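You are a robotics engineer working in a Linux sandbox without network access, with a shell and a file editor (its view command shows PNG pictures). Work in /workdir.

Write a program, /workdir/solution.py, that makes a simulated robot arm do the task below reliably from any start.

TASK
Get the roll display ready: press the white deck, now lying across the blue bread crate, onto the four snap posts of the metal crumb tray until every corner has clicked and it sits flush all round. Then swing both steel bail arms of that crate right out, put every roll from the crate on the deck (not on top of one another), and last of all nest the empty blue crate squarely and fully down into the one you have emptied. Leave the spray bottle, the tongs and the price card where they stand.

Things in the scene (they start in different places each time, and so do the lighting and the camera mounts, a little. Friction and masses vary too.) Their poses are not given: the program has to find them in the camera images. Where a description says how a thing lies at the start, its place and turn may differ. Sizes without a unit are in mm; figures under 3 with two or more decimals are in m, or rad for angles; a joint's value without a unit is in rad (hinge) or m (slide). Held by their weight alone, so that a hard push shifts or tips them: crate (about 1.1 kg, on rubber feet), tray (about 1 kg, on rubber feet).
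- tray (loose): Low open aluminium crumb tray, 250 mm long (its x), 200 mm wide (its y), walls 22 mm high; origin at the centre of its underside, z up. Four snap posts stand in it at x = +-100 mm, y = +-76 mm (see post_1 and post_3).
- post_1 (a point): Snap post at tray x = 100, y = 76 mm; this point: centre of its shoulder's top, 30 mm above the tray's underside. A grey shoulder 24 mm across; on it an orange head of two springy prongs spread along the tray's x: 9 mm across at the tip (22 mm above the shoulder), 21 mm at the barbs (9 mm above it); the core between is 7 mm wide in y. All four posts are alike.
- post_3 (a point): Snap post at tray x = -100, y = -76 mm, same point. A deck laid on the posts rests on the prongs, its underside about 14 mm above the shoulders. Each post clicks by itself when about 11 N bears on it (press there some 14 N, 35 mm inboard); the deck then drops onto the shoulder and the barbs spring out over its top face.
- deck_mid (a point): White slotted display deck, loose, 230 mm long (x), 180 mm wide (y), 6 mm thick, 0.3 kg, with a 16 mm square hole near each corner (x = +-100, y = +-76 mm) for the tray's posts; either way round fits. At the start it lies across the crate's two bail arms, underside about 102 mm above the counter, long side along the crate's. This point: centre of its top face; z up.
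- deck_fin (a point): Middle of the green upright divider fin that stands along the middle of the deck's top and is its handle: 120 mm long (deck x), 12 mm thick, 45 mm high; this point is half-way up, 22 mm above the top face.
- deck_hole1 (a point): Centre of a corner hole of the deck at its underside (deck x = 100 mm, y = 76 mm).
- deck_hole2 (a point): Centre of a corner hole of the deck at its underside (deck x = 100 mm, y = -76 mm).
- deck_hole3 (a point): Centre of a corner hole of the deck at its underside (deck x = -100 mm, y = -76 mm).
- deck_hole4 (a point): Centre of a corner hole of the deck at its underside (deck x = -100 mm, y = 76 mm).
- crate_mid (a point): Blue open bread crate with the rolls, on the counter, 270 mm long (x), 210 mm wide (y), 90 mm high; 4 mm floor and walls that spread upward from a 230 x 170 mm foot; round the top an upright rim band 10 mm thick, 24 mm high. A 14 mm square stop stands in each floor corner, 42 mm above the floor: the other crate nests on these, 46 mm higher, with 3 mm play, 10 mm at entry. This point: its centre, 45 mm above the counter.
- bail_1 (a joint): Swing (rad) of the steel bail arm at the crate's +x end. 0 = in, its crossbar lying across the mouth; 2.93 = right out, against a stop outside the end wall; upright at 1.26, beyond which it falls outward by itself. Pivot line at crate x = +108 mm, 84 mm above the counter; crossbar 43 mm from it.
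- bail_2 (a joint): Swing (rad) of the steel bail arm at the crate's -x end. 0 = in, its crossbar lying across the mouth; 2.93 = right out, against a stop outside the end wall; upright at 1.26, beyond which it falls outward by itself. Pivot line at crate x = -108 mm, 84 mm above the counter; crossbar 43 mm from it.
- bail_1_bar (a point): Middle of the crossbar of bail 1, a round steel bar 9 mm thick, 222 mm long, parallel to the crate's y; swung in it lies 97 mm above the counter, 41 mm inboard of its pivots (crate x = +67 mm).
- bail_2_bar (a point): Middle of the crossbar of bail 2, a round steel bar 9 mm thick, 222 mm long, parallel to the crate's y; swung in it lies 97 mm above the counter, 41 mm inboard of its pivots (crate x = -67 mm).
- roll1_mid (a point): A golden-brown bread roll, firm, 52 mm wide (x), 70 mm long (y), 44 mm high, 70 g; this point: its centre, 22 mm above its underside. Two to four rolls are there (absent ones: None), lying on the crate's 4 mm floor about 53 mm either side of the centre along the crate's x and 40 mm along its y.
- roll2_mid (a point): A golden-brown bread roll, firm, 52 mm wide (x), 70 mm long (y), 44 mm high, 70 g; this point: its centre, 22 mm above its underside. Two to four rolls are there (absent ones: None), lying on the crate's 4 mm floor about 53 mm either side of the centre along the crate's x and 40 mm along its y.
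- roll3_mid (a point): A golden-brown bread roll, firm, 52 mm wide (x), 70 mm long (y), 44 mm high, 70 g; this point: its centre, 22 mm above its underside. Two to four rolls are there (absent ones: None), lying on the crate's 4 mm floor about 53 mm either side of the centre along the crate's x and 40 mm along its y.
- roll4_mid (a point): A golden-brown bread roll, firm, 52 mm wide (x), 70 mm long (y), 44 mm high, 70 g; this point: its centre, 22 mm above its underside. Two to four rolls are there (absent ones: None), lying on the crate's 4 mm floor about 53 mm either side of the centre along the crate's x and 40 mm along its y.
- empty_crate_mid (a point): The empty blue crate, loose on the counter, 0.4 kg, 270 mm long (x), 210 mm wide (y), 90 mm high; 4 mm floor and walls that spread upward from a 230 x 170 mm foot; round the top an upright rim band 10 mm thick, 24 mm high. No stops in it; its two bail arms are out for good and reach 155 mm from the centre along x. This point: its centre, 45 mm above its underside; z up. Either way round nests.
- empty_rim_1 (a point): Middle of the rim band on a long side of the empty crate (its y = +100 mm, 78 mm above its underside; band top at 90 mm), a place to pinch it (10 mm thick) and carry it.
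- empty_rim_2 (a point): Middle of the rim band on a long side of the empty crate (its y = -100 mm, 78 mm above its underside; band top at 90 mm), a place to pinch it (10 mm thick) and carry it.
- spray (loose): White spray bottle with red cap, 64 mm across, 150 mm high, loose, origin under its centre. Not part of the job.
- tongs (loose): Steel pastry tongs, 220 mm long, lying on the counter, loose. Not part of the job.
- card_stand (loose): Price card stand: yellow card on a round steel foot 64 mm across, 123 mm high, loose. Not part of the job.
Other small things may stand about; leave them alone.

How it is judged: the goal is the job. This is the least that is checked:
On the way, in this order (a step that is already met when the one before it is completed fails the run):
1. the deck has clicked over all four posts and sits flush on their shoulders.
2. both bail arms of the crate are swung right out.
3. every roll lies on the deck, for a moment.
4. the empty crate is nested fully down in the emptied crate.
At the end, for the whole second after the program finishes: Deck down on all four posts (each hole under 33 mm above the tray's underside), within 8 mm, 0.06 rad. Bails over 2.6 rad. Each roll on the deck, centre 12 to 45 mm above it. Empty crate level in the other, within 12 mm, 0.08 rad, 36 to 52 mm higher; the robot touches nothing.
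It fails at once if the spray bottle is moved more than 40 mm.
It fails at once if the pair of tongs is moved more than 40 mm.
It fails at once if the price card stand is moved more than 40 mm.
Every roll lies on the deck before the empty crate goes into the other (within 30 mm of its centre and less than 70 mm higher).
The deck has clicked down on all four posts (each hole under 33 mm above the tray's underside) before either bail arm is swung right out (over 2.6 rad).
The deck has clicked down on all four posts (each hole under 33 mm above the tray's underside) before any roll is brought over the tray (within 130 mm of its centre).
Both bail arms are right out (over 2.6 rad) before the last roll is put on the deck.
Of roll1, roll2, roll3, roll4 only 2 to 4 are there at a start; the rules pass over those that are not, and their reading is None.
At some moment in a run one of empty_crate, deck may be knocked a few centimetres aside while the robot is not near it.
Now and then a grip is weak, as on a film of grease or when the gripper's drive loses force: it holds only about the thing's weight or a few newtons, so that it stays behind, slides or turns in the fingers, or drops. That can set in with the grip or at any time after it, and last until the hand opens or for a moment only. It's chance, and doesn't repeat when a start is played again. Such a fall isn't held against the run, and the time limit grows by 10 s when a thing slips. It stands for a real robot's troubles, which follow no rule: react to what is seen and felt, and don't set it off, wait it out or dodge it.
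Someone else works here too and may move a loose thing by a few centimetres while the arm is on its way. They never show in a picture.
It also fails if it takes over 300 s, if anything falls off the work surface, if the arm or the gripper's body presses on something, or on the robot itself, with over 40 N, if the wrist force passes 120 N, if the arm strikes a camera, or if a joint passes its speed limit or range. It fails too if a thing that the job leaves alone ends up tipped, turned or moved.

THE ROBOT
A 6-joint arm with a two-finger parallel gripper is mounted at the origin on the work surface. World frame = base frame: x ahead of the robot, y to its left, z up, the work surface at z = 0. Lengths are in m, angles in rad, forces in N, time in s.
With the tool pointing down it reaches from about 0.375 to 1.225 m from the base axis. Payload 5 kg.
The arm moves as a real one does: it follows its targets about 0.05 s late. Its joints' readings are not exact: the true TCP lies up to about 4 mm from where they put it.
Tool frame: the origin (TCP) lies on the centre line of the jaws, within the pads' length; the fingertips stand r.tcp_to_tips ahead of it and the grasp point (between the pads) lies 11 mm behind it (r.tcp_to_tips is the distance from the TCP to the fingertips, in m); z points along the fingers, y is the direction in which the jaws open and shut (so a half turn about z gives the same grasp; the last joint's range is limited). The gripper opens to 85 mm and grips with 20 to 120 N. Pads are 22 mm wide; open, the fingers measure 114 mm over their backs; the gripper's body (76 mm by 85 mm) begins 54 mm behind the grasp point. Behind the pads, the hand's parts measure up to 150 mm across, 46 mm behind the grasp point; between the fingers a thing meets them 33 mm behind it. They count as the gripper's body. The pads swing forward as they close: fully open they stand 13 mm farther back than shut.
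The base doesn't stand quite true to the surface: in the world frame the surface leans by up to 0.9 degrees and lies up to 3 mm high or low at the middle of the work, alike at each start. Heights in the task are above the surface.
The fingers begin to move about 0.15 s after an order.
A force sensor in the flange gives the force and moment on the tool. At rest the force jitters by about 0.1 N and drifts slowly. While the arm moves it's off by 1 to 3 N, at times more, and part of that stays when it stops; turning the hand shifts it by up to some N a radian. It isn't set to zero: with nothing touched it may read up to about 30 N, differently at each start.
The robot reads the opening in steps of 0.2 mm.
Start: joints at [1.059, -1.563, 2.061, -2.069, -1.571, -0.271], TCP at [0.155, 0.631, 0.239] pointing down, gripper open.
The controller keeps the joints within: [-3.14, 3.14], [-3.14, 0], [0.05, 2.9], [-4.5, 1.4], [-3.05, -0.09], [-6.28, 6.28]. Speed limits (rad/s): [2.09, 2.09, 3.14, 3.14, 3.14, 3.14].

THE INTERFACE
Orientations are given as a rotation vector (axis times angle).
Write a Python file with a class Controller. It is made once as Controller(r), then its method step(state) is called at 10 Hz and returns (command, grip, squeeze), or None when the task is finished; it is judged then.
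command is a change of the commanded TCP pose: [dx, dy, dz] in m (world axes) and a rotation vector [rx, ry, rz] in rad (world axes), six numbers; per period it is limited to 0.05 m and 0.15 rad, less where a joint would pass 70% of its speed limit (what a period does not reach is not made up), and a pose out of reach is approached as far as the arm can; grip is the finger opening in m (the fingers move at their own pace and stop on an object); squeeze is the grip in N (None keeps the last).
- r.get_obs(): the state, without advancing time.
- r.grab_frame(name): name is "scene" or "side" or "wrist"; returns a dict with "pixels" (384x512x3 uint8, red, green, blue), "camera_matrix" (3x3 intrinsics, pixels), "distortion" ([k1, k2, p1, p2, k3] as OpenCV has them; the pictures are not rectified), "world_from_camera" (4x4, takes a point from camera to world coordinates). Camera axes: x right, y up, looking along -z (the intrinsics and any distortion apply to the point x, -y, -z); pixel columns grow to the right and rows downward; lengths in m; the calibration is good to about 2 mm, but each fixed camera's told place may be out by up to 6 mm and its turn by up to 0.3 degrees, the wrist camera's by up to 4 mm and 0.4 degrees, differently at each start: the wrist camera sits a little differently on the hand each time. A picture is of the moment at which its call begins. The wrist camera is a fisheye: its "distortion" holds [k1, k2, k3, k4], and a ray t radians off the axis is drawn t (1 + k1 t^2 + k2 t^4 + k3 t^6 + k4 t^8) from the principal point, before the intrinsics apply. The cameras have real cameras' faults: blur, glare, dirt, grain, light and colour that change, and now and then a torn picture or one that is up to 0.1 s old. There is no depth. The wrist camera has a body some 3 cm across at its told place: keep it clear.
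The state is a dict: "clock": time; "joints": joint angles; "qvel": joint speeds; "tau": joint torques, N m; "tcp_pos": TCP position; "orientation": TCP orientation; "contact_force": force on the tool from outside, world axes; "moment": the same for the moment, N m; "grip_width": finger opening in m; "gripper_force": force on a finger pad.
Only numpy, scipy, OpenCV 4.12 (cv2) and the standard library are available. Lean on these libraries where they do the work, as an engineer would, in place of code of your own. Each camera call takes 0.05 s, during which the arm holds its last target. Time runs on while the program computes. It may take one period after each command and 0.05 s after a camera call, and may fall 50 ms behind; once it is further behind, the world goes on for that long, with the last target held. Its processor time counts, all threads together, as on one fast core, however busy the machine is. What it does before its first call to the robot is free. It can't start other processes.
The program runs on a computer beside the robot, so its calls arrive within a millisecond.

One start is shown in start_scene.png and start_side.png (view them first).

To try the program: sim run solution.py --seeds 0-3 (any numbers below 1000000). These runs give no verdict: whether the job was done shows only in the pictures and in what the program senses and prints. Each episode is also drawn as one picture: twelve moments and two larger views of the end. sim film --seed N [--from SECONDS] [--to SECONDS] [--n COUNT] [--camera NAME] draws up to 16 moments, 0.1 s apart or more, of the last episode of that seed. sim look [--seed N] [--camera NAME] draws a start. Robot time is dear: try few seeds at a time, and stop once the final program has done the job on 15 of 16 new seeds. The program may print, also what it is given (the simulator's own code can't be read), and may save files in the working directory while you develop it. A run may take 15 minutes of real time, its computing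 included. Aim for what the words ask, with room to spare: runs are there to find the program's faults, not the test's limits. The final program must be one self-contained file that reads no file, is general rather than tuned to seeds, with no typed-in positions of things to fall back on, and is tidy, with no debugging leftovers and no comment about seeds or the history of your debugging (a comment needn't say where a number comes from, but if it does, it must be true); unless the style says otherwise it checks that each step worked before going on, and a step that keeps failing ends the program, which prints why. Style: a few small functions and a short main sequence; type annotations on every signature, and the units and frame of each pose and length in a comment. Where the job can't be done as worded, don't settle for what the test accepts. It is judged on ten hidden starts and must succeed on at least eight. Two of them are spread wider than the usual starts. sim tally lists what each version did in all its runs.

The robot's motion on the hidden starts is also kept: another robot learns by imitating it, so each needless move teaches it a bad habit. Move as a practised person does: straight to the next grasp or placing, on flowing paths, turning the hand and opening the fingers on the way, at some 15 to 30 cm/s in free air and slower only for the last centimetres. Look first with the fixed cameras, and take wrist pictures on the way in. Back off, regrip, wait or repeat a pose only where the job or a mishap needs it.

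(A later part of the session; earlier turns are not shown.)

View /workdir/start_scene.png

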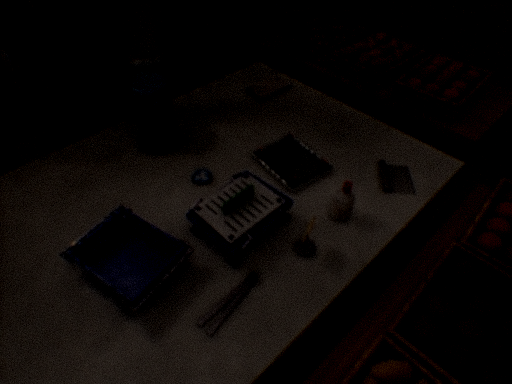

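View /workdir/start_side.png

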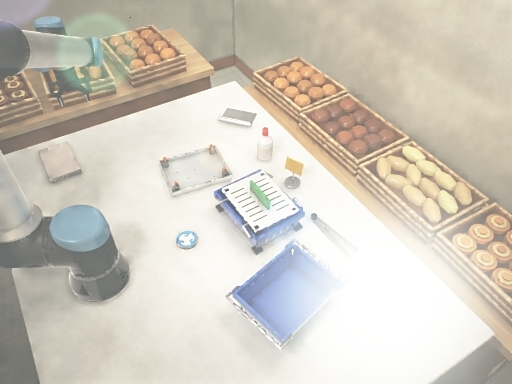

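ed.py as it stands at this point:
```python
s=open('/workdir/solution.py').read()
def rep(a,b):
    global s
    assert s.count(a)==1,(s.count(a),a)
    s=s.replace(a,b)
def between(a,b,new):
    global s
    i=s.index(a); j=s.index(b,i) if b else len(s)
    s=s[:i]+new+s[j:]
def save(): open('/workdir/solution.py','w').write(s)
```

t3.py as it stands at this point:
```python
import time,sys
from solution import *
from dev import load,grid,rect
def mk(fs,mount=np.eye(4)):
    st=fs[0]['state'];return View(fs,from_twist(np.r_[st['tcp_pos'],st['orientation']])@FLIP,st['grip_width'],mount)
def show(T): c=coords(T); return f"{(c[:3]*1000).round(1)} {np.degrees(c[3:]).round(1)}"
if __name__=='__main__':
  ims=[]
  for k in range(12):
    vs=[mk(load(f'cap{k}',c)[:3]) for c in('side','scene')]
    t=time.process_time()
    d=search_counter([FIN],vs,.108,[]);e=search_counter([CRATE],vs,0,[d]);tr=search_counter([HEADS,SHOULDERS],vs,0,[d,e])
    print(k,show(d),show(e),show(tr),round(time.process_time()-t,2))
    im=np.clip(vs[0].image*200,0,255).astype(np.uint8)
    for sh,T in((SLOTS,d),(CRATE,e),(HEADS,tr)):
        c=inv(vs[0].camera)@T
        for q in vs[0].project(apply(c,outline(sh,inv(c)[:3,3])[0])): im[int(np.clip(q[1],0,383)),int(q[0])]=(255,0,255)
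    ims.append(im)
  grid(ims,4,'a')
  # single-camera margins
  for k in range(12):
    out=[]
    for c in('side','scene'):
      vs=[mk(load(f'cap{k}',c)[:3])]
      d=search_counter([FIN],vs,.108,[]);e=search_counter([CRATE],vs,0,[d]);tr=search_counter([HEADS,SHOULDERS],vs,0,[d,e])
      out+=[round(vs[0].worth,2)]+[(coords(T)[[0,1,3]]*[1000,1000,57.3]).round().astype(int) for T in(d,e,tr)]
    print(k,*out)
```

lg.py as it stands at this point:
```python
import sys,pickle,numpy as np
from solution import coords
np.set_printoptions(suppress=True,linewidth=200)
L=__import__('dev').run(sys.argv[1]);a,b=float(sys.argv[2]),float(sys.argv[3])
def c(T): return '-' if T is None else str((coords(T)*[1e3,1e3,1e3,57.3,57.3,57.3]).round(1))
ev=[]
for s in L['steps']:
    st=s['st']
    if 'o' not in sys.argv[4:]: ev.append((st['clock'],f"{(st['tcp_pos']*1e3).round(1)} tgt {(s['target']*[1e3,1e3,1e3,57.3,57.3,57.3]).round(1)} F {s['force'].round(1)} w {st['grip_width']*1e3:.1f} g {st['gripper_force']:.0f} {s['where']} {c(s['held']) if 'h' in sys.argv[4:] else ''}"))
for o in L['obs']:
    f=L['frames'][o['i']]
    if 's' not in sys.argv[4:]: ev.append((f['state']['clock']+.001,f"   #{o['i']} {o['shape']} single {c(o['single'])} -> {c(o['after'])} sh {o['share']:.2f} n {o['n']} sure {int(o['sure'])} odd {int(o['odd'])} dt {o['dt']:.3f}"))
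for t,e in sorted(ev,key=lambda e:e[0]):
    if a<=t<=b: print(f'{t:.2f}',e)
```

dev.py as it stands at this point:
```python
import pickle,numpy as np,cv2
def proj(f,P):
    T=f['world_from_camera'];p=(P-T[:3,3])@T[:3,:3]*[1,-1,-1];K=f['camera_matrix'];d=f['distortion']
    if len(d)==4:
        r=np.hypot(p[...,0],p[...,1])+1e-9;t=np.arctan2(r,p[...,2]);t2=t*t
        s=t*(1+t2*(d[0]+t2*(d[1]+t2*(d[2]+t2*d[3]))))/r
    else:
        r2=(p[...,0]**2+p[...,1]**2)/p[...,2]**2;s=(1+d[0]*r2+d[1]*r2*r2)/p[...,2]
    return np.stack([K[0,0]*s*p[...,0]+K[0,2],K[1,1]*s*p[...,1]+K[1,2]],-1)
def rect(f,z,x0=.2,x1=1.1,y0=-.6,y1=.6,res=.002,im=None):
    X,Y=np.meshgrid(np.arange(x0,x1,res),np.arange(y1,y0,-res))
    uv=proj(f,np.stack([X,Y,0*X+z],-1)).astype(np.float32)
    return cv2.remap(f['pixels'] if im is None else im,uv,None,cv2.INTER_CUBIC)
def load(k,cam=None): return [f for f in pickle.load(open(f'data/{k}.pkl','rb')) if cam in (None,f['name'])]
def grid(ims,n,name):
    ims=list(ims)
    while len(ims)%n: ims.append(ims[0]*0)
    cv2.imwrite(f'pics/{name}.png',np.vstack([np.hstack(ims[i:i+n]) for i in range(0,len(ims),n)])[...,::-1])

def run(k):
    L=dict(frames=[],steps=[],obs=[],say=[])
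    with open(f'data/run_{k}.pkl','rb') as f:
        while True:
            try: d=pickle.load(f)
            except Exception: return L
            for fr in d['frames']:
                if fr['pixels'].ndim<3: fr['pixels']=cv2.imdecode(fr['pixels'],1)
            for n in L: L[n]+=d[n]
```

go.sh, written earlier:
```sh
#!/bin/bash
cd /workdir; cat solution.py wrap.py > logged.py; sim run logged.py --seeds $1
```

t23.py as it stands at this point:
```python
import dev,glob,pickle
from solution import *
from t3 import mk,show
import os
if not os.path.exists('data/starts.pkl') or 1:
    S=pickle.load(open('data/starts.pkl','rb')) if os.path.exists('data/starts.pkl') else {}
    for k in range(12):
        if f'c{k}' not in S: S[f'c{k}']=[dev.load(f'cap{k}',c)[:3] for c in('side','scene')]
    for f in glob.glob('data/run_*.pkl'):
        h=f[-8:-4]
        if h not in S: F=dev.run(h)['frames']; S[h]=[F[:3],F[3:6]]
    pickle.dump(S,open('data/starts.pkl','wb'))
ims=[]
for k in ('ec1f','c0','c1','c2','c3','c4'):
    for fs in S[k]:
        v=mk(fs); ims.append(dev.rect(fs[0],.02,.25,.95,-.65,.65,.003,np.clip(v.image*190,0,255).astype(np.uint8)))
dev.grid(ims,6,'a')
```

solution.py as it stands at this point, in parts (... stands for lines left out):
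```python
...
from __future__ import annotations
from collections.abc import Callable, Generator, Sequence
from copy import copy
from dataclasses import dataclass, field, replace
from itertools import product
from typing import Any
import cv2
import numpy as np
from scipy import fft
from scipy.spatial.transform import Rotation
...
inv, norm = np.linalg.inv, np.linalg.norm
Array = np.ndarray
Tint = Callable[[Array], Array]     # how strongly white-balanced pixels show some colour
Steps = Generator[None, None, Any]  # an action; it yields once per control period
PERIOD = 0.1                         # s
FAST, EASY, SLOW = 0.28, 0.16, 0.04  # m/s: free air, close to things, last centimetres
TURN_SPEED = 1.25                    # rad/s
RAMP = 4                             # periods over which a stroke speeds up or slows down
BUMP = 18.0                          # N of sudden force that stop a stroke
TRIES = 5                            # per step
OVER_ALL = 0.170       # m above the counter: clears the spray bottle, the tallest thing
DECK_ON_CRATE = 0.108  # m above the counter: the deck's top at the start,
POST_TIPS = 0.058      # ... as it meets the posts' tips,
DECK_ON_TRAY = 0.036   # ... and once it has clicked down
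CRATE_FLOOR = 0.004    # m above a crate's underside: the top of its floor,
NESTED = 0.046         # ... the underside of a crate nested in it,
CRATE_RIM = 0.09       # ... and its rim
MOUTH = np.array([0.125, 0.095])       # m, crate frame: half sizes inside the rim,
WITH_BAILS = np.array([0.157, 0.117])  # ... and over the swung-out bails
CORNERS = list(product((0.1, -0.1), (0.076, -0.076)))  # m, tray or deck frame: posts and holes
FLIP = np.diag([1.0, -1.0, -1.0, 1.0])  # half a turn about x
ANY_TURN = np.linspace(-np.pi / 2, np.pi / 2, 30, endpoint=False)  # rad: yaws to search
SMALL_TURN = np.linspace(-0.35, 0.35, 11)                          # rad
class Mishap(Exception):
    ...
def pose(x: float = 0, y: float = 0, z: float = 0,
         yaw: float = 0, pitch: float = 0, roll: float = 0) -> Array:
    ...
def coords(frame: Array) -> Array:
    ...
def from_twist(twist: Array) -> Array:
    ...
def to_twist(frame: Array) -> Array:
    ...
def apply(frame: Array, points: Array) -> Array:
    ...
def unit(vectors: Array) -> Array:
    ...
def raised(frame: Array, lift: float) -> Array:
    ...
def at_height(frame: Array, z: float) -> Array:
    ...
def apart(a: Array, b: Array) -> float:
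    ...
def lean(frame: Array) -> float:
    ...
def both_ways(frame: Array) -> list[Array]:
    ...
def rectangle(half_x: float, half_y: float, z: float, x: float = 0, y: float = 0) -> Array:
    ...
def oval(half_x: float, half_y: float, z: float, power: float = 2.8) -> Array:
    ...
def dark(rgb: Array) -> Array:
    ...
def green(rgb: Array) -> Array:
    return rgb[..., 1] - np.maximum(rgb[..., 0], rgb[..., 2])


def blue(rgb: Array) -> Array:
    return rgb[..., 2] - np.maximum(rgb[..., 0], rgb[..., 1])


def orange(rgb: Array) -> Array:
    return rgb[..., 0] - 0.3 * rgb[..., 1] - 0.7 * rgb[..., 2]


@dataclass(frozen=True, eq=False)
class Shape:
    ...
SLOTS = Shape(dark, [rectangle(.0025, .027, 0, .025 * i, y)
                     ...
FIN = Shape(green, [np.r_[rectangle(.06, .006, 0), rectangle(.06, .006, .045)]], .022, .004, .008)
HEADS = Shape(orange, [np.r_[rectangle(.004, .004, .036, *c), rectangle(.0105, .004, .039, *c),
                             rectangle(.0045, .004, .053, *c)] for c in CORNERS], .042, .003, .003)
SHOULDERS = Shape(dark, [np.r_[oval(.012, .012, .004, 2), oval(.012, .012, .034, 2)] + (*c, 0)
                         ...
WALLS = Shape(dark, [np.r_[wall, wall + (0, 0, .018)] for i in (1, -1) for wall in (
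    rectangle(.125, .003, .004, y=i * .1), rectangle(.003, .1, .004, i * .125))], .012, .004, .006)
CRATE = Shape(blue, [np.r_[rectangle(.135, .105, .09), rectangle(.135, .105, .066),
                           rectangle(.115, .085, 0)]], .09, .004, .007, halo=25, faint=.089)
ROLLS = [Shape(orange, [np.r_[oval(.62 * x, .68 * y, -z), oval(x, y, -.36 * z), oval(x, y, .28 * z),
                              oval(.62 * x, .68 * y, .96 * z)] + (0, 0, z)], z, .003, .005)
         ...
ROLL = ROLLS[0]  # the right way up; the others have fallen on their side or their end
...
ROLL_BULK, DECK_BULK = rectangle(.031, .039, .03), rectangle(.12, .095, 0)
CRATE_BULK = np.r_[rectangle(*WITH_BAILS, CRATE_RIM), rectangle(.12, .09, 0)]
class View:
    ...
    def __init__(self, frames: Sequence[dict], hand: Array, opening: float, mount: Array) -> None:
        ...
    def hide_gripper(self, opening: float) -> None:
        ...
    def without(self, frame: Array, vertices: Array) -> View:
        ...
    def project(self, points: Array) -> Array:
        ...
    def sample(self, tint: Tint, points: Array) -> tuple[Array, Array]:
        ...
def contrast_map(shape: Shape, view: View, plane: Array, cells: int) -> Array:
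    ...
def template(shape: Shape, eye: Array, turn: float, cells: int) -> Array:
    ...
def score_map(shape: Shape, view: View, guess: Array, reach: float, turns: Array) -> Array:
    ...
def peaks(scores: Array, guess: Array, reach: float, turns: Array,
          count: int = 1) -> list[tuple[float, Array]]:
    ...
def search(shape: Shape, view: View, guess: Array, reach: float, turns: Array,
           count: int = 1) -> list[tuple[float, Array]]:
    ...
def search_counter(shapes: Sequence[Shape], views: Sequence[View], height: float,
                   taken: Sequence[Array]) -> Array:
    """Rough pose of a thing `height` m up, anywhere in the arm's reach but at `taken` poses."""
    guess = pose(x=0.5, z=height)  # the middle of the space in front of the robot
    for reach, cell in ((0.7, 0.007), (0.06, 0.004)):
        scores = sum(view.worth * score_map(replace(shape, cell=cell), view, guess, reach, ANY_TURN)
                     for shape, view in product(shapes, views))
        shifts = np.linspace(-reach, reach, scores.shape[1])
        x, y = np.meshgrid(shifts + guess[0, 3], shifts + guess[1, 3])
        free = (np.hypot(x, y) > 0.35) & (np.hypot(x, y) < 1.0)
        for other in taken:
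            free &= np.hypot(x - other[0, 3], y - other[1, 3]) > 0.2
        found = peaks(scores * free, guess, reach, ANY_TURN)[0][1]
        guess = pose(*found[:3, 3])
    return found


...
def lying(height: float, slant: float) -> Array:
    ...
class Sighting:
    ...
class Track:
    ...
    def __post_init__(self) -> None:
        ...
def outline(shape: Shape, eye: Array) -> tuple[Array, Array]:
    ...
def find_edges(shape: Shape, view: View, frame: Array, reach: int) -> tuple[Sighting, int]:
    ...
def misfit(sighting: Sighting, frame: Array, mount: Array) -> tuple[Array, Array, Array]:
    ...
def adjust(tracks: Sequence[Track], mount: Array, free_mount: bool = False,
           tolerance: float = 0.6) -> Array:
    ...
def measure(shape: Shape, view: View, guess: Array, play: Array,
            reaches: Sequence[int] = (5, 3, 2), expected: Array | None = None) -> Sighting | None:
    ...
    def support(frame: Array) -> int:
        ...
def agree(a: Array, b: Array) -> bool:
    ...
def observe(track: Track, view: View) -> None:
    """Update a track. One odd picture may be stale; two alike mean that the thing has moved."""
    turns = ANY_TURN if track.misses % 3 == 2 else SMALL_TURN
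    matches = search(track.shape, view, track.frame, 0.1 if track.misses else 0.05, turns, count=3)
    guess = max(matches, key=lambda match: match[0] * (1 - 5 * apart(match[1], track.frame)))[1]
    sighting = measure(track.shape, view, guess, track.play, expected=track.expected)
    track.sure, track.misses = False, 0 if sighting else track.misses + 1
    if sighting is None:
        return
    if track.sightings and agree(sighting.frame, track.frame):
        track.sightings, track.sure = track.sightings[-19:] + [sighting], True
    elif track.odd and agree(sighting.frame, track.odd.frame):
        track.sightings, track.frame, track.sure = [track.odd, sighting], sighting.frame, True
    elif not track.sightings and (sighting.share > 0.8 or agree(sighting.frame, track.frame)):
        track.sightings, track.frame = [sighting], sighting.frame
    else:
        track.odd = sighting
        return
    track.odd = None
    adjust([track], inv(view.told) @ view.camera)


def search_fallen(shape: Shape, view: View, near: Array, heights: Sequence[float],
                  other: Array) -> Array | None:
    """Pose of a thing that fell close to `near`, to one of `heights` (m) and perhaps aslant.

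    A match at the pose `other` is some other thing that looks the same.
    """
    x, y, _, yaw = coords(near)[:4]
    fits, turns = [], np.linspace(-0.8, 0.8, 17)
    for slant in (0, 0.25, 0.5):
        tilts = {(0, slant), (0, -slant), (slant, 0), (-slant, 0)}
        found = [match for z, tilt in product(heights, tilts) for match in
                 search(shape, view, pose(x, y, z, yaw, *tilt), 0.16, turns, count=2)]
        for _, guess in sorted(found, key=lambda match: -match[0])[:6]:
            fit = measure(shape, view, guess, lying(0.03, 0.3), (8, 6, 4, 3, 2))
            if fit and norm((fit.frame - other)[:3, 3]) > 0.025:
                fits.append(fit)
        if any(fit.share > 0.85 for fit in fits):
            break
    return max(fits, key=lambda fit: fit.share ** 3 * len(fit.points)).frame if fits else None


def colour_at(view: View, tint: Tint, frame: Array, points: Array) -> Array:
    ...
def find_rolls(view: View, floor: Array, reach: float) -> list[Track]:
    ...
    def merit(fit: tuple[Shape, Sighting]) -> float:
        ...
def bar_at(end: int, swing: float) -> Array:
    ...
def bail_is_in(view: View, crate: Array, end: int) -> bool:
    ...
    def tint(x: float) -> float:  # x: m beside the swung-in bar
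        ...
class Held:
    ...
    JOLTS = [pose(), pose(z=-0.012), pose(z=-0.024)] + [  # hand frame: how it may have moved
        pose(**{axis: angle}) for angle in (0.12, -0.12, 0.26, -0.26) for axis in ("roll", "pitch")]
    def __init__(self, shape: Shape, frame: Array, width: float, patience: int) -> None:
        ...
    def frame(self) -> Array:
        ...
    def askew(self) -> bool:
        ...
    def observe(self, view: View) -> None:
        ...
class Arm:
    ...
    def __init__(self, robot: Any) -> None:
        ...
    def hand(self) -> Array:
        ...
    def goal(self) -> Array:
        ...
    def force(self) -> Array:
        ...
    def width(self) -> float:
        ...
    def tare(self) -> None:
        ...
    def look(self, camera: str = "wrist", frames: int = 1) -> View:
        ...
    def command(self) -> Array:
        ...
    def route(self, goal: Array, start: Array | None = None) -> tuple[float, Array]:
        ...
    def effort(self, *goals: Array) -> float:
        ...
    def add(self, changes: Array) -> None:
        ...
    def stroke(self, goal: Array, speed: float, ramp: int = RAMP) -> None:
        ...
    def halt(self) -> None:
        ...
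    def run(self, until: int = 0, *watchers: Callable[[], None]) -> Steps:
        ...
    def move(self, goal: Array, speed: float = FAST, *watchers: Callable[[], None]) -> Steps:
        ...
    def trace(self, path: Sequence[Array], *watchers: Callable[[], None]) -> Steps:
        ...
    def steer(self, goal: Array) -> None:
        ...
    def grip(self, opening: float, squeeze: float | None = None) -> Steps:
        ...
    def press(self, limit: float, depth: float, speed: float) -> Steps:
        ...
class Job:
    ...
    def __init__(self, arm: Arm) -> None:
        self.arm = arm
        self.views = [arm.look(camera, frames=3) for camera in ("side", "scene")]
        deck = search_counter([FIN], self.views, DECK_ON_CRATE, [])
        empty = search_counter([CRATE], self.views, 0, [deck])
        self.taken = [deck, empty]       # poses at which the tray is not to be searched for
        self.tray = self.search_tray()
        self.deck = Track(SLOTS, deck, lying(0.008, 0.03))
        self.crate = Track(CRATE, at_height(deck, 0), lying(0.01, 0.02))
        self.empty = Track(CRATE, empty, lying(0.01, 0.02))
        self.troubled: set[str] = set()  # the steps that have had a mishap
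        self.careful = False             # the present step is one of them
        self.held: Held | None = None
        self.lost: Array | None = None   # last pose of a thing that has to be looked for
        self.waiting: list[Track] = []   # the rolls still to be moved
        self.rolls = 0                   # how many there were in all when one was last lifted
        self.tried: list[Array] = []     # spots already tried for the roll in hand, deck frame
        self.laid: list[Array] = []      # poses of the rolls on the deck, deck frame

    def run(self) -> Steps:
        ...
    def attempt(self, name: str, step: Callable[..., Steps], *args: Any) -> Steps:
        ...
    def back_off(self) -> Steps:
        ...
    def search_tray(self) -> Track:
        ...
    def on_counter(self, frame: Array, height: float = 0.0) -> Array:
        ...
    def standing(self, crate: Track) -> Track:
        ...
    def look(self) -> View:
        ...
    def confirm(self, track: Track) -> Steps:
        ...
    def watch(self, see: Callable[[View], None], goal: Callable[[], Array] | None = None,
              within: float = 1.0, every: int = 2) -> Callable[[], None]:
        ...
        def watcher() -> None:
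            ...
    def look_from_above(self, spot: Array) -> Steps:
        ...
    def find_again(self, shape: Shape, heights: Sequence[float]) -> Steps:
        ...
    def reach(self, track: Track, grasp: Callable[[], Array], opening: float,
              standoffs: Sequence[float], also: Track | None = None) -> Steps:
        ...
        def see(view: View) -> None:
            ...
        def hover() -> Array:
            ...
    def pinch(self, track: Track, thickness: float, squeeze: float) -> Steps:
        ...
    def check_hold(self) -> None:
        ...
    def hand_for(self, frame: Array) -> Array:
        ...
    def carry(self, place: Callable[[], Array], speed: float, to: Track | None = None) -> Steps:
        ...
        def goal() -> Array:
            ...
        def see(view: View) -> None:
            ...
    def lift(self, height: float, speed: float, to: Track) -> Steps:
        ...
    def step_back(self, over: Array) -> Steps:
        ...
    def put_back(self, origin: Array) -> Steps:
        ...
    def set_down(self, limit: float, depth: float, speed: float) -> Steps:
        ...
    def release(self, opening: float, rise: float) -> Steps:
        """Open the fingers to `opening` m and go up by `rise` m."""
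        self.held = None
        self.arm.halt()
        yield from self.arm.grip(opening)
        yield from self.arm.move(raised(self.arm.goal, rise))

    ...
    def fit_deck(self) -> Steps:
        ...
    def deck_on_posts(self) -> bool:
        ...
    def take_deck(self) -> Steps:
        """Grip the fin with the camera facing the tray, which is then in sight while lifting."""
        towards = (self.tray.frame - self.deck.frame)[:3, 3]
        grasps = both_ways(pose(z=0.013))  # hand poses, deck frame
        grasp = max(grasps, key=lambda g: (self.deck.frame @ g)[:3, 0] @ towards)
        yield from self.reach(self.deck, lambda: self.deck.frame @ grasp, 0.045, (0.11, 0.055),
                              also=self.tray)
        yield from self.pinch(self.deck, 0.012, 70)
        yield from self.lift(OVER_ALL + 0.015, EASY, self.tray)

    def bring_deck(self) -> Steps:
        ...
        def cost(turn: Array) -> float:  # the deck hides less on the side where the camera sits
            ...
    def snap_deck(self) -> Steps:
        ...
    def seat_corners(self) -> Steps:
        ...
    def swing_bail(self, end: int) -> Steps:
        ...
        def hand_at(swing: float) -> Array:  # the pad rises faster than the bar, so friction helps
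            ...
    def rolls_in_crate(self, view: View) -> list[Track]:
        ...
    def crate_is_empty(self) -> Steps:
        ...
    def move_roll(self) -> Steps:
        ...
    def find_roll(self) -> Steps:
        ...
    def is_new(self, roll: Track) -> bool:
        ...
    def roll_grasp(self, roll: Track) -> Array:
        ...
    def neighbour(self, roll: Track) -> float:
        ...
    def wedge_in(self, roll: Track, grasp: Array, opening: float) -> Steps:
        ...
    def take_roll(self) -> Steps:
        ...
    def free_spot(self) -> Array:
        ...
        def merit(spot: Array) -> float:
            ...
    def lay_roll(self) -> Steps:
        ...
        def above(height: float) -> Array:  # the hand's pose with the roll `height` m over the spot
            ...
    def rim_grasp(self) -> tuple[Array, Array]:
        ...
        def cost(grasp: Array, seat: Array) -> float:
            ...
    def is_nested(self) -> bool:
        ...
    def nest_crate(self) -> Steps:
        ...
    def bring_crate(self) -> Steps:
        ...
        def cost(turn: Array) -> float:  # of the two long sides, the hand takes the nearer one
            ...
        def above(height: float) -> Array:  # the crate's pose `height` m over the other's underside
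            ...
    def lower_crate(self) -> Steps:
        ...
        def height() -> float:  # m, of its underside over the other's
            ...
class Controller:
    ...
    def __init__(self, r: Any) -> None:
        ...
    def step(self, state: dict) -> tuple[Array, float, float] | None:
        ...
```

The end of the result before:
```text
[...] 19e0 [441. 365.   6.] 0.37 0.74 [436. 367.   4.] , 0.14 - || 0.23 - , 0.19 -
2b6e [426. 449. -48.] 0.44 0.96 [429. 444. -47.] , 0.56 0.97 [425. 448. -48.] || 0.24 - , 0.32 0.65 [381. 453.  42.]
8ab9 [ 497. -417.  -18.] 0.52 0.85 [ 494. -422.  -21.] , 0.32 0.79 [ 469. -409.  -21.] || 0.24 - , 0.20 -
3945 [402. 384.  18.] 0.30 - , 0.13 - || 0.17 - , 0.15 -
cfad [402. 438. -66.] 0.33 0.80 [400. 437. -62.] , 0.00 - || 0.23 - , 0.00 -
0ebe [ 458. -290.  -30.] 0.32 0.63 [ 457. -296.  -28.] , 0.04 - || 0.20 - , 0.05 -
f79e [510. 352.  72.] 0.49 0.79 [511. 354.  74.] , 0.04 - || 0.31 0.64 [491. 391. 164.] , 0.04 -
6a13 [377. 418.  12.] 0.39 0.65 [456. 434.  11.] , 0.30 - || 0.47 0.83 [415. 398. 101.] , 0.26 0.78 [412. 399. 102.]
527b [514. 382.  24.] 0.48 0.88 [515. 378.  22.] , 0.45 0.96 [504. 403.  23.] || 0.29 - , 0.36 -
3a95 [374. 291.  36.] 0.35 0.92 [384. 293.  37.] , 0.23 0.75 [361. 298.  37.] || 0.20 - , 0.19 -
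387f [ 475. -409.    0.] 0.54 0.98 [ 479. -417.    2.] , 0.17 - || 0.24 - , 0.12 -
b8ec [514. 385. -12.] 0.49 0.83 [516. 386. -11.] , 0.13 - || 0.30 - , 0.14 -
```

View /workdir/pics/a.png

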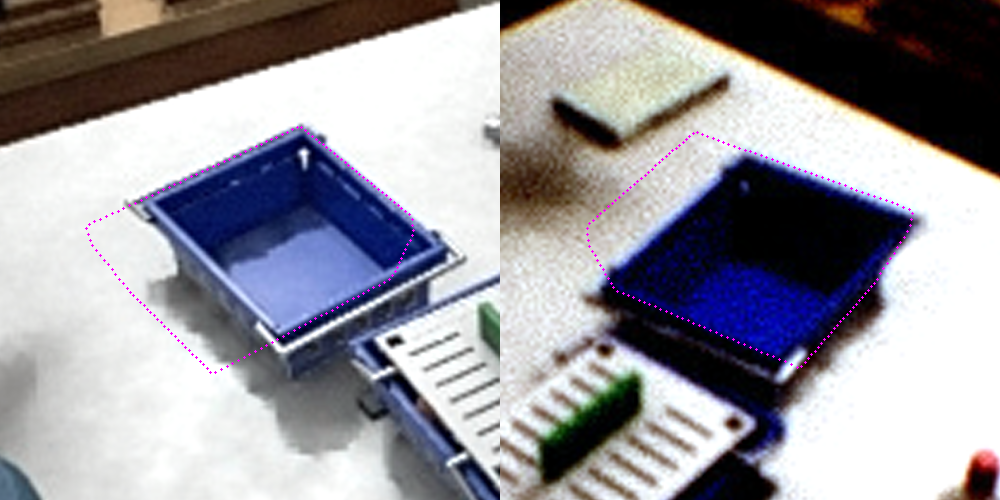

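```bash
cd /workdir && cat > e6.py <<'E'
from ed import *
rep("    for reach, cell in ((0.7, 0.007), (0.06, 0.004)):\n","    for reach, cell in ((0.7, 0.007), (0.14, 0.007), (0.04, 0.004)):  # m; the perspective improves\n")
rep('''    track.sure, track.misses = False, 0 if sighting else track.misses + 1
    if sighting is None:
        return
''','''    usable = sighting and (sighting.share > 0.8 or agree(sighting.frame, track.frame))
    track.sure, track.misses = False, 0 if usable else track.misses + 1
    if not usable:
        return
''')
rep("    elif not track.sightings and (sighting.share > 0.8 or agree(sighting.frame, track.frame)):","    elif not track.sightings:")
rep("    fits, turns = [], np.linspace(-0.8, 0.8, 17)\n","    fits = []\n")
rep("0.16, turns, count=2)]","0.16, ANY_TURN, count=2)]")
rep("if fit and norm((fit.frame - other)[:3, 3]) > 0.025:","if fit and fit.frame[2, 3] > -0.015 and norm((fit.frame - other)[:3, 3]) > 0.025:")
rep("        towards = (self.tray.frame - self.deck.frame)[:3, 3]","        towards = (self.tray.frame - self.crate.frame)[:3, 3]")
rep('''        self.held = None
        self.arm.halt()
        yield from self.arm.grip(opening)
        yield from self.arm.move(raised(self.arm.goal, rise))
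''','''        arm, self.held = self.arm, None
        arm.halt()
        yield from arm.grip(opening)
        arm.stroke(raised(arm.goal, rise), FAST)
        for _ in range(2):  # the pressure that now comes off is no bump
            yield
        yield from arm.run(RAMP - 1)
''')
save()
E
python3 e6.py; awk 'length>100{print FNR": "$0}' solution.py; cat > t27.py <<'E'
import pickle,time
from solution import *
from t3 import mk
S=pickle.load(open('data/starts.pkl','rb'))
c=lambda e:(coords(e)[[0,1,3]]*[1e3,1e3,57.3]).round()
for k,cams in S.items():
    vs=[mk(f) for f in cams]; t=time.process_time()
    d=search_counter([FIN],vs,.108,[]);e=search_counter([CRATE],vs,0,[d]);tr=search_counter([HEADS,SHOULDERS,WALLS],vs,0,[d,e])
    print(k,c(d),c(e),c(tr),round(time.process_time()-t,2))
E
python3 t27.py; python3 lg.py 527b 38.5 41 s h| ./sq | cut -c1-200 | awk 'NR%2'
```

```text
c0 [629. -29.  84.] [420. 300.  30.] [ 518. -346.   -6.] 1.29
c1 [556. -94.  84.] [412. 409. -30.] [ 511. -392.    6.] 0.95
c2 [528. -88. -90.] [405. 403. -66.] [ 458. -364.    0.] 0.9
c3 [574. -84.  84.] [532. 419.  24.] [ 475. -350.   -6.] 0.84
c4 [552.  80.  84.] [510. 476.  36.] [ 465. -290.   -6.] 1.01
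c5 [559.  14.  84.] [ 434. -378.   -6.] [528. 287.   0.] 1.18
c6 [531.  84.  84.] [ 559. -389.  -24.] [468. 364.  -6.] 1.25
c7 [615.  66. -90.] [444. 430.  12.] [ 511. -266.    6.] 1.25
c8 [553. -66. -90.] [ 406. -444.   54.] [545. 284.   0.] 1.11
c9 [518.  71. -90.] [ 489. -329.   42.] [518. 336.   6.] 0.76
c10 [556.  87.  78.] [444. 399.  24.] [ 563. -241.    6.] 0.83
c11 [ 514. -105.   78.] [ 434. -378.   -6.] [465. 333.  -6.] 0.8
ec1f [612. -32. -90.] [503. 360.   0.] [ 500. -287.    0.] 1.21
0b6e [538.  76.  84.] [472. 378.   0.] [ 472. -273.    6.] 1.18
e018 [545. -39. -90.] [ 465. -396.   84.] [458. 371.   0.] 0.68
2009 [556. 140. -90.] [462. 462.   0.] [ 553. -238.    0.] 0.74
0627 [629. -60. -90.] [472. 255.  30.] [ 563. -402.    6.] 0.8
d837 [574.  14.  84.] [ 524. -308.   12.] [479. 298.  -6.] 0.85
d601 [538. -67. -90.] [461. 388. -84.] [ 465. -378.   -6.] 0.66
b9a7 [591. -98. -90.] [580. 322.  48.] [ 493. -371.   -6.] 0.68
60c6 [514.  18.  84.] [413. 363. -90.] [ 549. -364.    6.] 0.66
659b [517. -91. -84.] [532. 336.  78.] [ 455. -364.    6.] 0.67
19e0 [566.  69.  84.] [441. 366.   6.] [ 388. -301.    0.] 0.7
2b6e [538.  56. -84.] [427. 448. -48.] [ 546. -357.   -6.] 0.73
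8ab9 [553. -95. -78.] [ 497. -420.  -18.] [497. 315.   0.] 0.73
3945 [587. -29. -90.] [402. 383.  18.] [ 423. -269.   -6.] 1.03
cfad [591.  59. -84.] [402. 438. -66.] [ 430. -248.   -6.] 1.13
0ebe [612. -38.  84.] [ 458. -290.  -30.] [528. 245.  -6.] 0.92
f79e [524. -15.  84.] [510. 353.  72.] [ 476. -381.    6.] 0.73
6a13 [514.  63. -90.] [377. 418.  12.] [ 458. -382.   -6.] 0.69
527b [496.   0. -90.] [514. 380.  24.] [ 490. -259.    0.] 0.68
3a95 [552. -80. -84.] [374. 290.  36.] [ 528. -322.    6.] 0.83
387f [535. -80.  84.] [ 475. -410.    0.] [388. 402.   6.] 0.69
b8ec [566.  69.  78.] [514. 385. -12.] [ 577. -266.    6.] 0.73
38.55 [530.7 512.2 78.8] tgt [530.8 512.3 77.9 -157.4 0.3 0.1] F [1.8 1.1 0.7] w 36.1 g 0 /pinch/grip -
38.75 [530.8 512.3 77.8] tgt [530.8 512.3 77.9 -157.4 0.3 0.1] F [1.8 0.9 0.9] w 15.2 g 1 /pinch/grip -
38.95 [530.9 512.5 78.2] tgt [530.8 512.3 77.9 -157.4 0.3 0.1] F [3.4 2. 3.3] w 6.8 g 271 /pinch/grip -
39.15 [530.4 512.1 80.8] tgt [530.8 512.3 96.9 -157.4 0.3 0.1] F [2.1 0.5 -3.9] w 6.8 g 269 /bring_crate/lift/move/run [0.3 100.1 -76.2 -180. 0. -0. ]
39.40 [530.2 512. 106.3] tgt [530.8 512.3 141.5 -157.4 0.3 0.1] F [1.9 2.2 -3.9] w 6.8 g 269 /bring_crate/lift/move/run [-1.4 105.3 -71.5 179.8 -1.2 -2.1]
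39.65 [530.5 512.1 154.6] tgt [530.8 512.3 192.4 -157.4 0.3 0.1] F [3.2 0.9 -5.1] w 6.8 g 267 /bring_crate/lift/move/run [-1.6 105.3 -71.5 179.9 -1.3 -1.9]
39.90 [530.5 512.2 205.5] tgt [528.9 505.6 236.7 -156. 0.2 0.1] F [3.2 1.9 -2.6] w 6.8 g 267 /bring_crate/carry/move/run [-2.7 104.9 -70.7 -179.9 -1.8 -1.7]
40.20 [526.7 498.3 243. ] tgt [519.7 472.4 254.8 -148.9 -0. -0.1] F [2.5 1.7 -5.1] w 6.8 g 267 /bring_crate/carry/move/run [-3. 104.8 -70.5 -179.9 -1.9 -1.6]
40.45 [515.9 457.9 254.4] tgt [505. 419.1 253.1 -137.6 -0.4 -0.3] F [2.6 1.9 -3.2] w 6.8 g 267 /bring_crate/carry/move/run [-3.4 104.7 -70.1 -179.8 -1.9 -1.6]
40.70 [500.9 404.4 252.5] tgt [490.2 366. 251.9 -126.2 -0.7 -0.7] F [2.3 0.9 -3.2] w 6.8 g 267 /bring_crate/carry/move/run [-2.7 105.2 -70.4 -179.9 -1.7 -1.9]
40.95 [486.1 351.3 251.3] tgt [475.4 313. 250.7 -114.7 -0.8 -1. ] F [1.4 1.9 -4.4] w 6.8 g 267 /bring_crate/carry/move/run [-2.5 105. -70.2 -179.9 -1.5 -1.8]
```

```bash
cd /workdir && cat > t28.py <<'E'
import pickle,time
from solution import *
from t3 import mk
S=pickle.load(open('data/starts.pkl','rb'))
V={'plain':blue,'clip.1':lambda c:np.minimum(blue(c),.1)*3,'clip.2':lambda c:np.minimum(blue(c),.2)*2,'ratio':lambda c:blue(c)/(c[...,2]+.15),'ratioclip':lambda c:np.minimum(blue(c)/(c[...,2]+.15),.25)*2}
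R={n:[] for n in V}
for k,cams in S.items():
    vs=[mk(f) for f in cams]
    d=search_counter([FIN],vs,.108,[]);e=search_counter([CRATE],vs,0,[d]) if k!='6a13' else pose(.414,.398,0,np.radians(-79))
    g=pose(*e[:3,3]); out=[]
    for n,t in V.items():
        sc=sum(v.worth*score_map(replace(CRATE,tint=t),v,g,.1,ANY_TURN) for v in vs)
        sh=np.linspace(-.1,.1,sc.shape[1]); x,y=np.meshgrid(sh,sh)
        near=(np.hypot(x,y)<.025)[None]&(np.abs(np.sin(ANY_TURN-coords(e)[3]))<.25)[:,None,None]
        far=(np.hypot(x,y)>.04)[None]|(np.abs(np.sin(ANY_TURN-coords(e)[3]))>.4)[:,None,None]
        R[n].append(sc[near].max()/sc[far].max()); out.append(f"{n} {R[n][-1]:.2f}")
    print(k,*out)
for n in V: print(n,np.sort(R[n])[:5].round(2),np.mean(R[n]).round(2))
E
python3 t28.py | tail -14
```

```text
3945 plain 1.36 clip.1 1.99 clip.2 1.55 ratio 1.69 ratioclip 1.77
cfad plain 1.47 clip.1 2.18 clip.2 2.08 ratio 1.71 ratioclip 2.11
0ebe plain 1.63 clip.1 2.32 clip.2 1.93 ratio 2.05 ratioclip 2.32
f79e plain 1.45 clip.1 1.62 clip.2 1.48 ratio 1.54 ratioclip 1.54
6a13 plain 0.99 clip.1 1.46 clip.2 1.33 ratio 1.08 ratioclip 1.46
527b plain 1.61 clip.1 1.85 clip.2 1.82 ratio 1.75 ratioclip 1.81
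3a95 plain 1.45 clip.1 1.70 clip.2 1.63 ratio 1.67 ratioclip 1.98
387f plain 2.07 clip.1 2.13 clip.2 2.37 ratio 2.38 ratioclip 2.54
b8ec plain 1.46 clip.1 1.76 clip.2 1.76 ratio 1.88 ratioclip 2.02
plain [0.99 1.08 1.18 1.22 1.26] 1.61
clip.1 [1.28 1.32 1.46 1.46 1.5 ] 1.91
clip.2 [1.33 1.34 1.39 1.4  1.44] 1.84
ratio [1.08 1.26 1.3  1.31 1.37] 1.81
ratioclip [1.4  1.42 1.46 1.54 1.59] 1.99
```

```bash
cd /workdir && cat > e7.py <<'E'
from ed import *
rep('''def orange(rgb''','''def any_blue(rgb: Array) -> Array:
    """Like blue(), but the same for sunlit and for shaded blue."""
    return np.minimum(2 * blue(rgb) / (rgb[..., 2] + 0.15), 0.5)


def orange(rgb''')
rep("search_counter([CRATE], self.views, 0, [deck])","search_counter([replace(CRATE, tint=any_blue)], self.views, 0, [deck])")
rep("    for reach, cell in ((0.7, 0.007), (0.14, 0.007), (0.04, 0.004)):  # m; the perspective improves\n","    for reach, cell in ((0.7, 0.007), (0.08, 0.004)):  # m\n")
save()
E
python3 e7.py; sed -i 's/search_counter(\[CRATE\]/search_counter([replace(CRATE,tint=any_blue)]/' t27.py; python3 t27.py | awk '{print}' | cut -c1-80; ./go.sh 306,308-314 | grep -v "drawn\|mount"
```

```text
c0 [629. -28.  84.] [419. 297.  30.] [ 518. -346.   -6.] 0.95
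c1 [556. -94.  84.] [413. 403. -30.] [ 511. -392.    6.] 0.95
c2 [528. -88. -90.] [416. 385. -66.] [ 458. -364.    0.] 0.87
c3 [574. -84.  84.] [535. 413.  24.] [ 475. -350.   -6.] 0.66
c4 [552.  83.  84.] [513. 473.  36.] [ 465. -290.   -6.] 0.59
c5 [559.  14.  84.] [ 433. -379.   -6.] [528. 287.   0.] 0.59
c6 [531.  84.  84.] [ 560. -392.  -24.] [468. 364.  -6.] 0.59
c7 [615.  66. -90.] [436. 431.  12.] [ 511. -266.    6.] 0.59
c8 [553. -66. -90.] [ 409. -445.   54.] [542. 284.   0.] 0.68
c9 [518.  71. -90.] [ 493. -330.   42.] [518. 336.   6.] 0.73
c10 [556.  87.  78.] [448. 395.  24.] [ 563. -241.    6.] 0.59
c11 [ 514. -105.   84.] [ 433. -376.   -6.] [465. 333.  -6.] 0.61
ec1f [611. -30. -90.] [500. 361.   0.] [ 500. -287.    0.] 0.68
0b6e [538.  76.  84.] [468. 378.   0.] [ 472. -273.    6.] 0.95
e018 [545. -36. -90.] [ 465. -392.   84.] [458. 371.   0.] 0.72
2009 [556. 139. -90.] [458. 462.   0.] [ 553. -238.    0.] 0.7
0627 [629. -60. -90.] [476. 256.  30.] [ 563. -403.    6.] 0.93
d837 [574.  14.  84.] [ 525. -309.   12.] [479. 294.  -6.] 0.68
d601 [538. -66. -90.] [462. 386. -84.] [ 465. -378.   -6.] 0.76
b9a7 [590. -98. -90.] [585. 330.  48.] [ 493. -371.   -6.] 0.69
60c6 [514.  18.  84.] [413. 364. -90.] [ 549. -364.    6.] 0.72
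659b [517. -88. -84.] [532. 340.  78.] [ 455. -364.    6.] 0.98
19e0 [566.  68.  84.] [437. 363.   6.] [ 388. -300.    0.] 1.02
2b6e [538.  56. -84.] [426. 449. -48.] [ 546. -357.   -6.] 1.15
8ab9 [553. -94. -78.] [ 493. -420.  -18.] [497. 315.   0.] 0.75
3945 [586. -29. -90.] [402. 377.  18.] [ 423. -269.   -6.] 0.71
cfad [591.  59. -84.] [398. 438. -66.] [ 430. -248.   -6.] 0.67
0ebe [611. -40.  84.] [ 454. -294.  -30.] [528. 245.  -6.] 0.74
f79e [524. -15.  84.] [510. 353.  72.] [ 476. -381.    6.] 0.69
6a13 [514.  63. -90.] [416. 395. -78.] [ 458. -381.   -6.] 0.92
527b [496.   0. -90.] [517. 382.  24.] [ 490. -259.    0.] 1.11
3a95 [551. -77. -84.] [378. 291.  36.] [ 528. -322.    6.] 0.72
387f [535. -79.  84.] [ 479. -413.    0.] [388. 402.   6.] 0.62
b8ec [566.  69.  78.] [514. 385. -12.] [ 581. -265.    6.] 0.66
seed 306: ran (51.27 s, 0.27 s of it while the program computed)
  peaks (forces smoothed over 0.04 s; joint_speed as a share of its limit): {'wrist_N': 55.26, 'joint_speed': 0.56}; upsets: ['tray was moved 31 mm at 7.8 s']
  printed:
    log 6a13
seed 308: ran (55.6 s, 0.3 s of it while the program computed)
  peaks (forces smoothed over 0.04 s; joint_speed as a share of its limit): {'wrist_N': 56.69, 'joint_speed': 0.54}; upsets: ['tray was moved 21 mm at 2.3 s', 'empty_crate knocked at 54.0 s']
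  printed:
    log 9063
seed 309: ran (62.78 s, 0.28 s of it while the program computed)
  peaks (forces smoothed over 0.04 s; joint_speed as a share of its limit): {'wrist_N': 55.11, 'joint_speed': 0.53}; upsets: ['empty_crate knocked at 41.2 s']
  printed:
    log 3b37
seed 310: ran (49.23 s, 0.28 s of it while the program computed)
  peaks (forces smoothed over 0.04 s; joint_speed as a share of its limit): {'wrist_N': 53.24, 'joint_speed': 0.55}
  printed:
    log 1291
seed 311: ran (49.1 s, 0.4 s of it while the program computed)
  peaks (forces smoothed over 0.04 s; joint_speed as a share of its limit): {'wrist_N': 55.4, 'joint_speed': 0.52}; upsets: ['empty_crate knocked at 37.4 s']
  printed:
    log 0cd8
seed 312: ran (28.92 s, 0.92 s of it while the program computed)
  peaks (forces smoothed over 0.04 s; joint_speed as a share of its limit): {'wrist_N': 6.97, 'joint_speed': 0.39}; upsets: ['tray was moved 31 mm at 13.9 s', 'empty_crate knocked at 22.1 s']
  printed:
    log 8fb2
    9.3 s, trying to fit the deck: the tray's posts were not seen
    14.2 s, trying to fit the deck: the tray's posts were not seen
    17.0 s, trying to fit the deck: the tray's posts were not seen
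    21.7 s, trying to fit the deck: the tray's posts were not seen
    27.4 s, trying to fit the deck: the tray's posts were not seen
    Stopping: could not fit the deck in 5 tries
seed 313: ran (56.99 s, 0.29 s of it while the program computed)
  peaks (forces smoothed over 0.04 s; joint_speed as a share of its limit): {'wrist_N': 57.09, 'joint_speed': 0.52}; upsets: ['tray was moved 16 mm at 8.2 s']
  printed:
    log 2f19
seed 314: ran (66.92 s, 0.62 s of it while the program computed)
  peaks (forces smoothed over 0.04 s; joint_speed as a share of its limit): {'wrist_N': 54.56, 'joint_speed': 0.52}; upsets: ['tray was moved 18 mm at 7.8 s', 'deck knocked at 39.7 s']
  printed:
    log 84ce
    9.5 s, trying to fit the deck: the deck sits on the posts' tips
8 run
```

```bash
cd /workdir && python3 lg.py 8fb2 0 10 o | ./sq | grep tray | cut -c1-200; python3 - <<'E'
import dev,cv2,numpy as np
L=dev.run('8fb2'); F=L['frames']; dev.grid([F[i]['pixels'] for i in (0,3,10,14,18,24)],3,'a')
E
```

View /workdir/pics/a.png

```text
3.94 #9 tray - -> [911. 264. 0. -66. 0. 0.] sh 0.00 n 0 sure 0 odd 0
4.39 #12 tray - -> [911. 264. 0. -66. 0. 0.] sh 0.00 n 0 sure 0 odd 0
4.64 #13 tray - -> [911. 264. 0. -66. 0. 0.] sh 0.00 n 0 sure 0 odd 0
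6.09 #14 tray - -> [911. 264. 0. -66. 0. 0.] sh 0.00 n 0 sure 0 odd 0
6.34 #15 tray - -> [911. 264. 0. -66. 0. 0.] sh 0.00 n 0 sure 0 odd 0
6.59 #16 tray - -> [911. 264. 0. -66. 0. 0.] sh 0.00 n 0 sure 0 odd 0
6.74 #17 tray - -> [911. 264. 0. -66. 0. 0.] sh 0.00 n 0 sure 0 odd 0
6.89 #18 tray - -> [911. 264. 0. -66. 0. 0.] sh 0.00 n 0 sure 0 odd 0
7.04 #19 tray - -> [911. 264. 0. -66. 0. 0.] sh 0.00 n 0 sure 0 odd 0
7.19 #20 tray - -> [911. 264. 0. -66. 0. 0.] sh 0.00 n 0 sure 0 odd 0
7.34 #21 tray - -> [911. 264. 0. -66. 0. 0.] sh 0.00 n 0 sure 0 odd 0
7.49 #22 tray - -> [911. 264. 0. -66. 0. 0.] sh 0.00 n 0 sure 0 odd 0
7.64 #23 tray - -> [911. 264. 0. -66. 0. 0.] sh 0.00 n 0 sure 0 odd 0
7.79 #24 tray - -> [911. 264. 0. -66. 0. 0.] sh 0.00 n 0 sure 0 odd 0
7.94 #25 tray - -> [911. 264. 0. -66. 0. 0.] sh 0.00 n 0 sure 0 odd 0
8.09 #26 tray - -> [911. 264. 0. -66. 0. 0.] sh 0.00 n 0 sure 0 odd 0
8.24 #27 tray - -> [911. 264. 0. -66. 0. 0.] sh 0.00 n 0 sure 0 odd 0
8.39 #28 tray - -> [911. 264. 0. -66. 0. 0.] sh 0.00 n 0 sure 0 odd 0
8.54 #29 tray - -> [911. 264. 0. -66. 0. 0.] sh 0.00 n 0 sure 0 odd 0
8.69 #30 tray - -> [911. 264. 0. -66. 0. 0.] sh 0.00 n 0 sure 0 odd 0
8.84 #31 tray - -> [911. 264. 0. -66. 0. 0.] sh 0.00 n 0 sure 0 odd 0
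8.99 #32 tray - -> [911. 264. 0. -66. 0. 0.] sh 0.00 n 0 sure 0 odd 0
```

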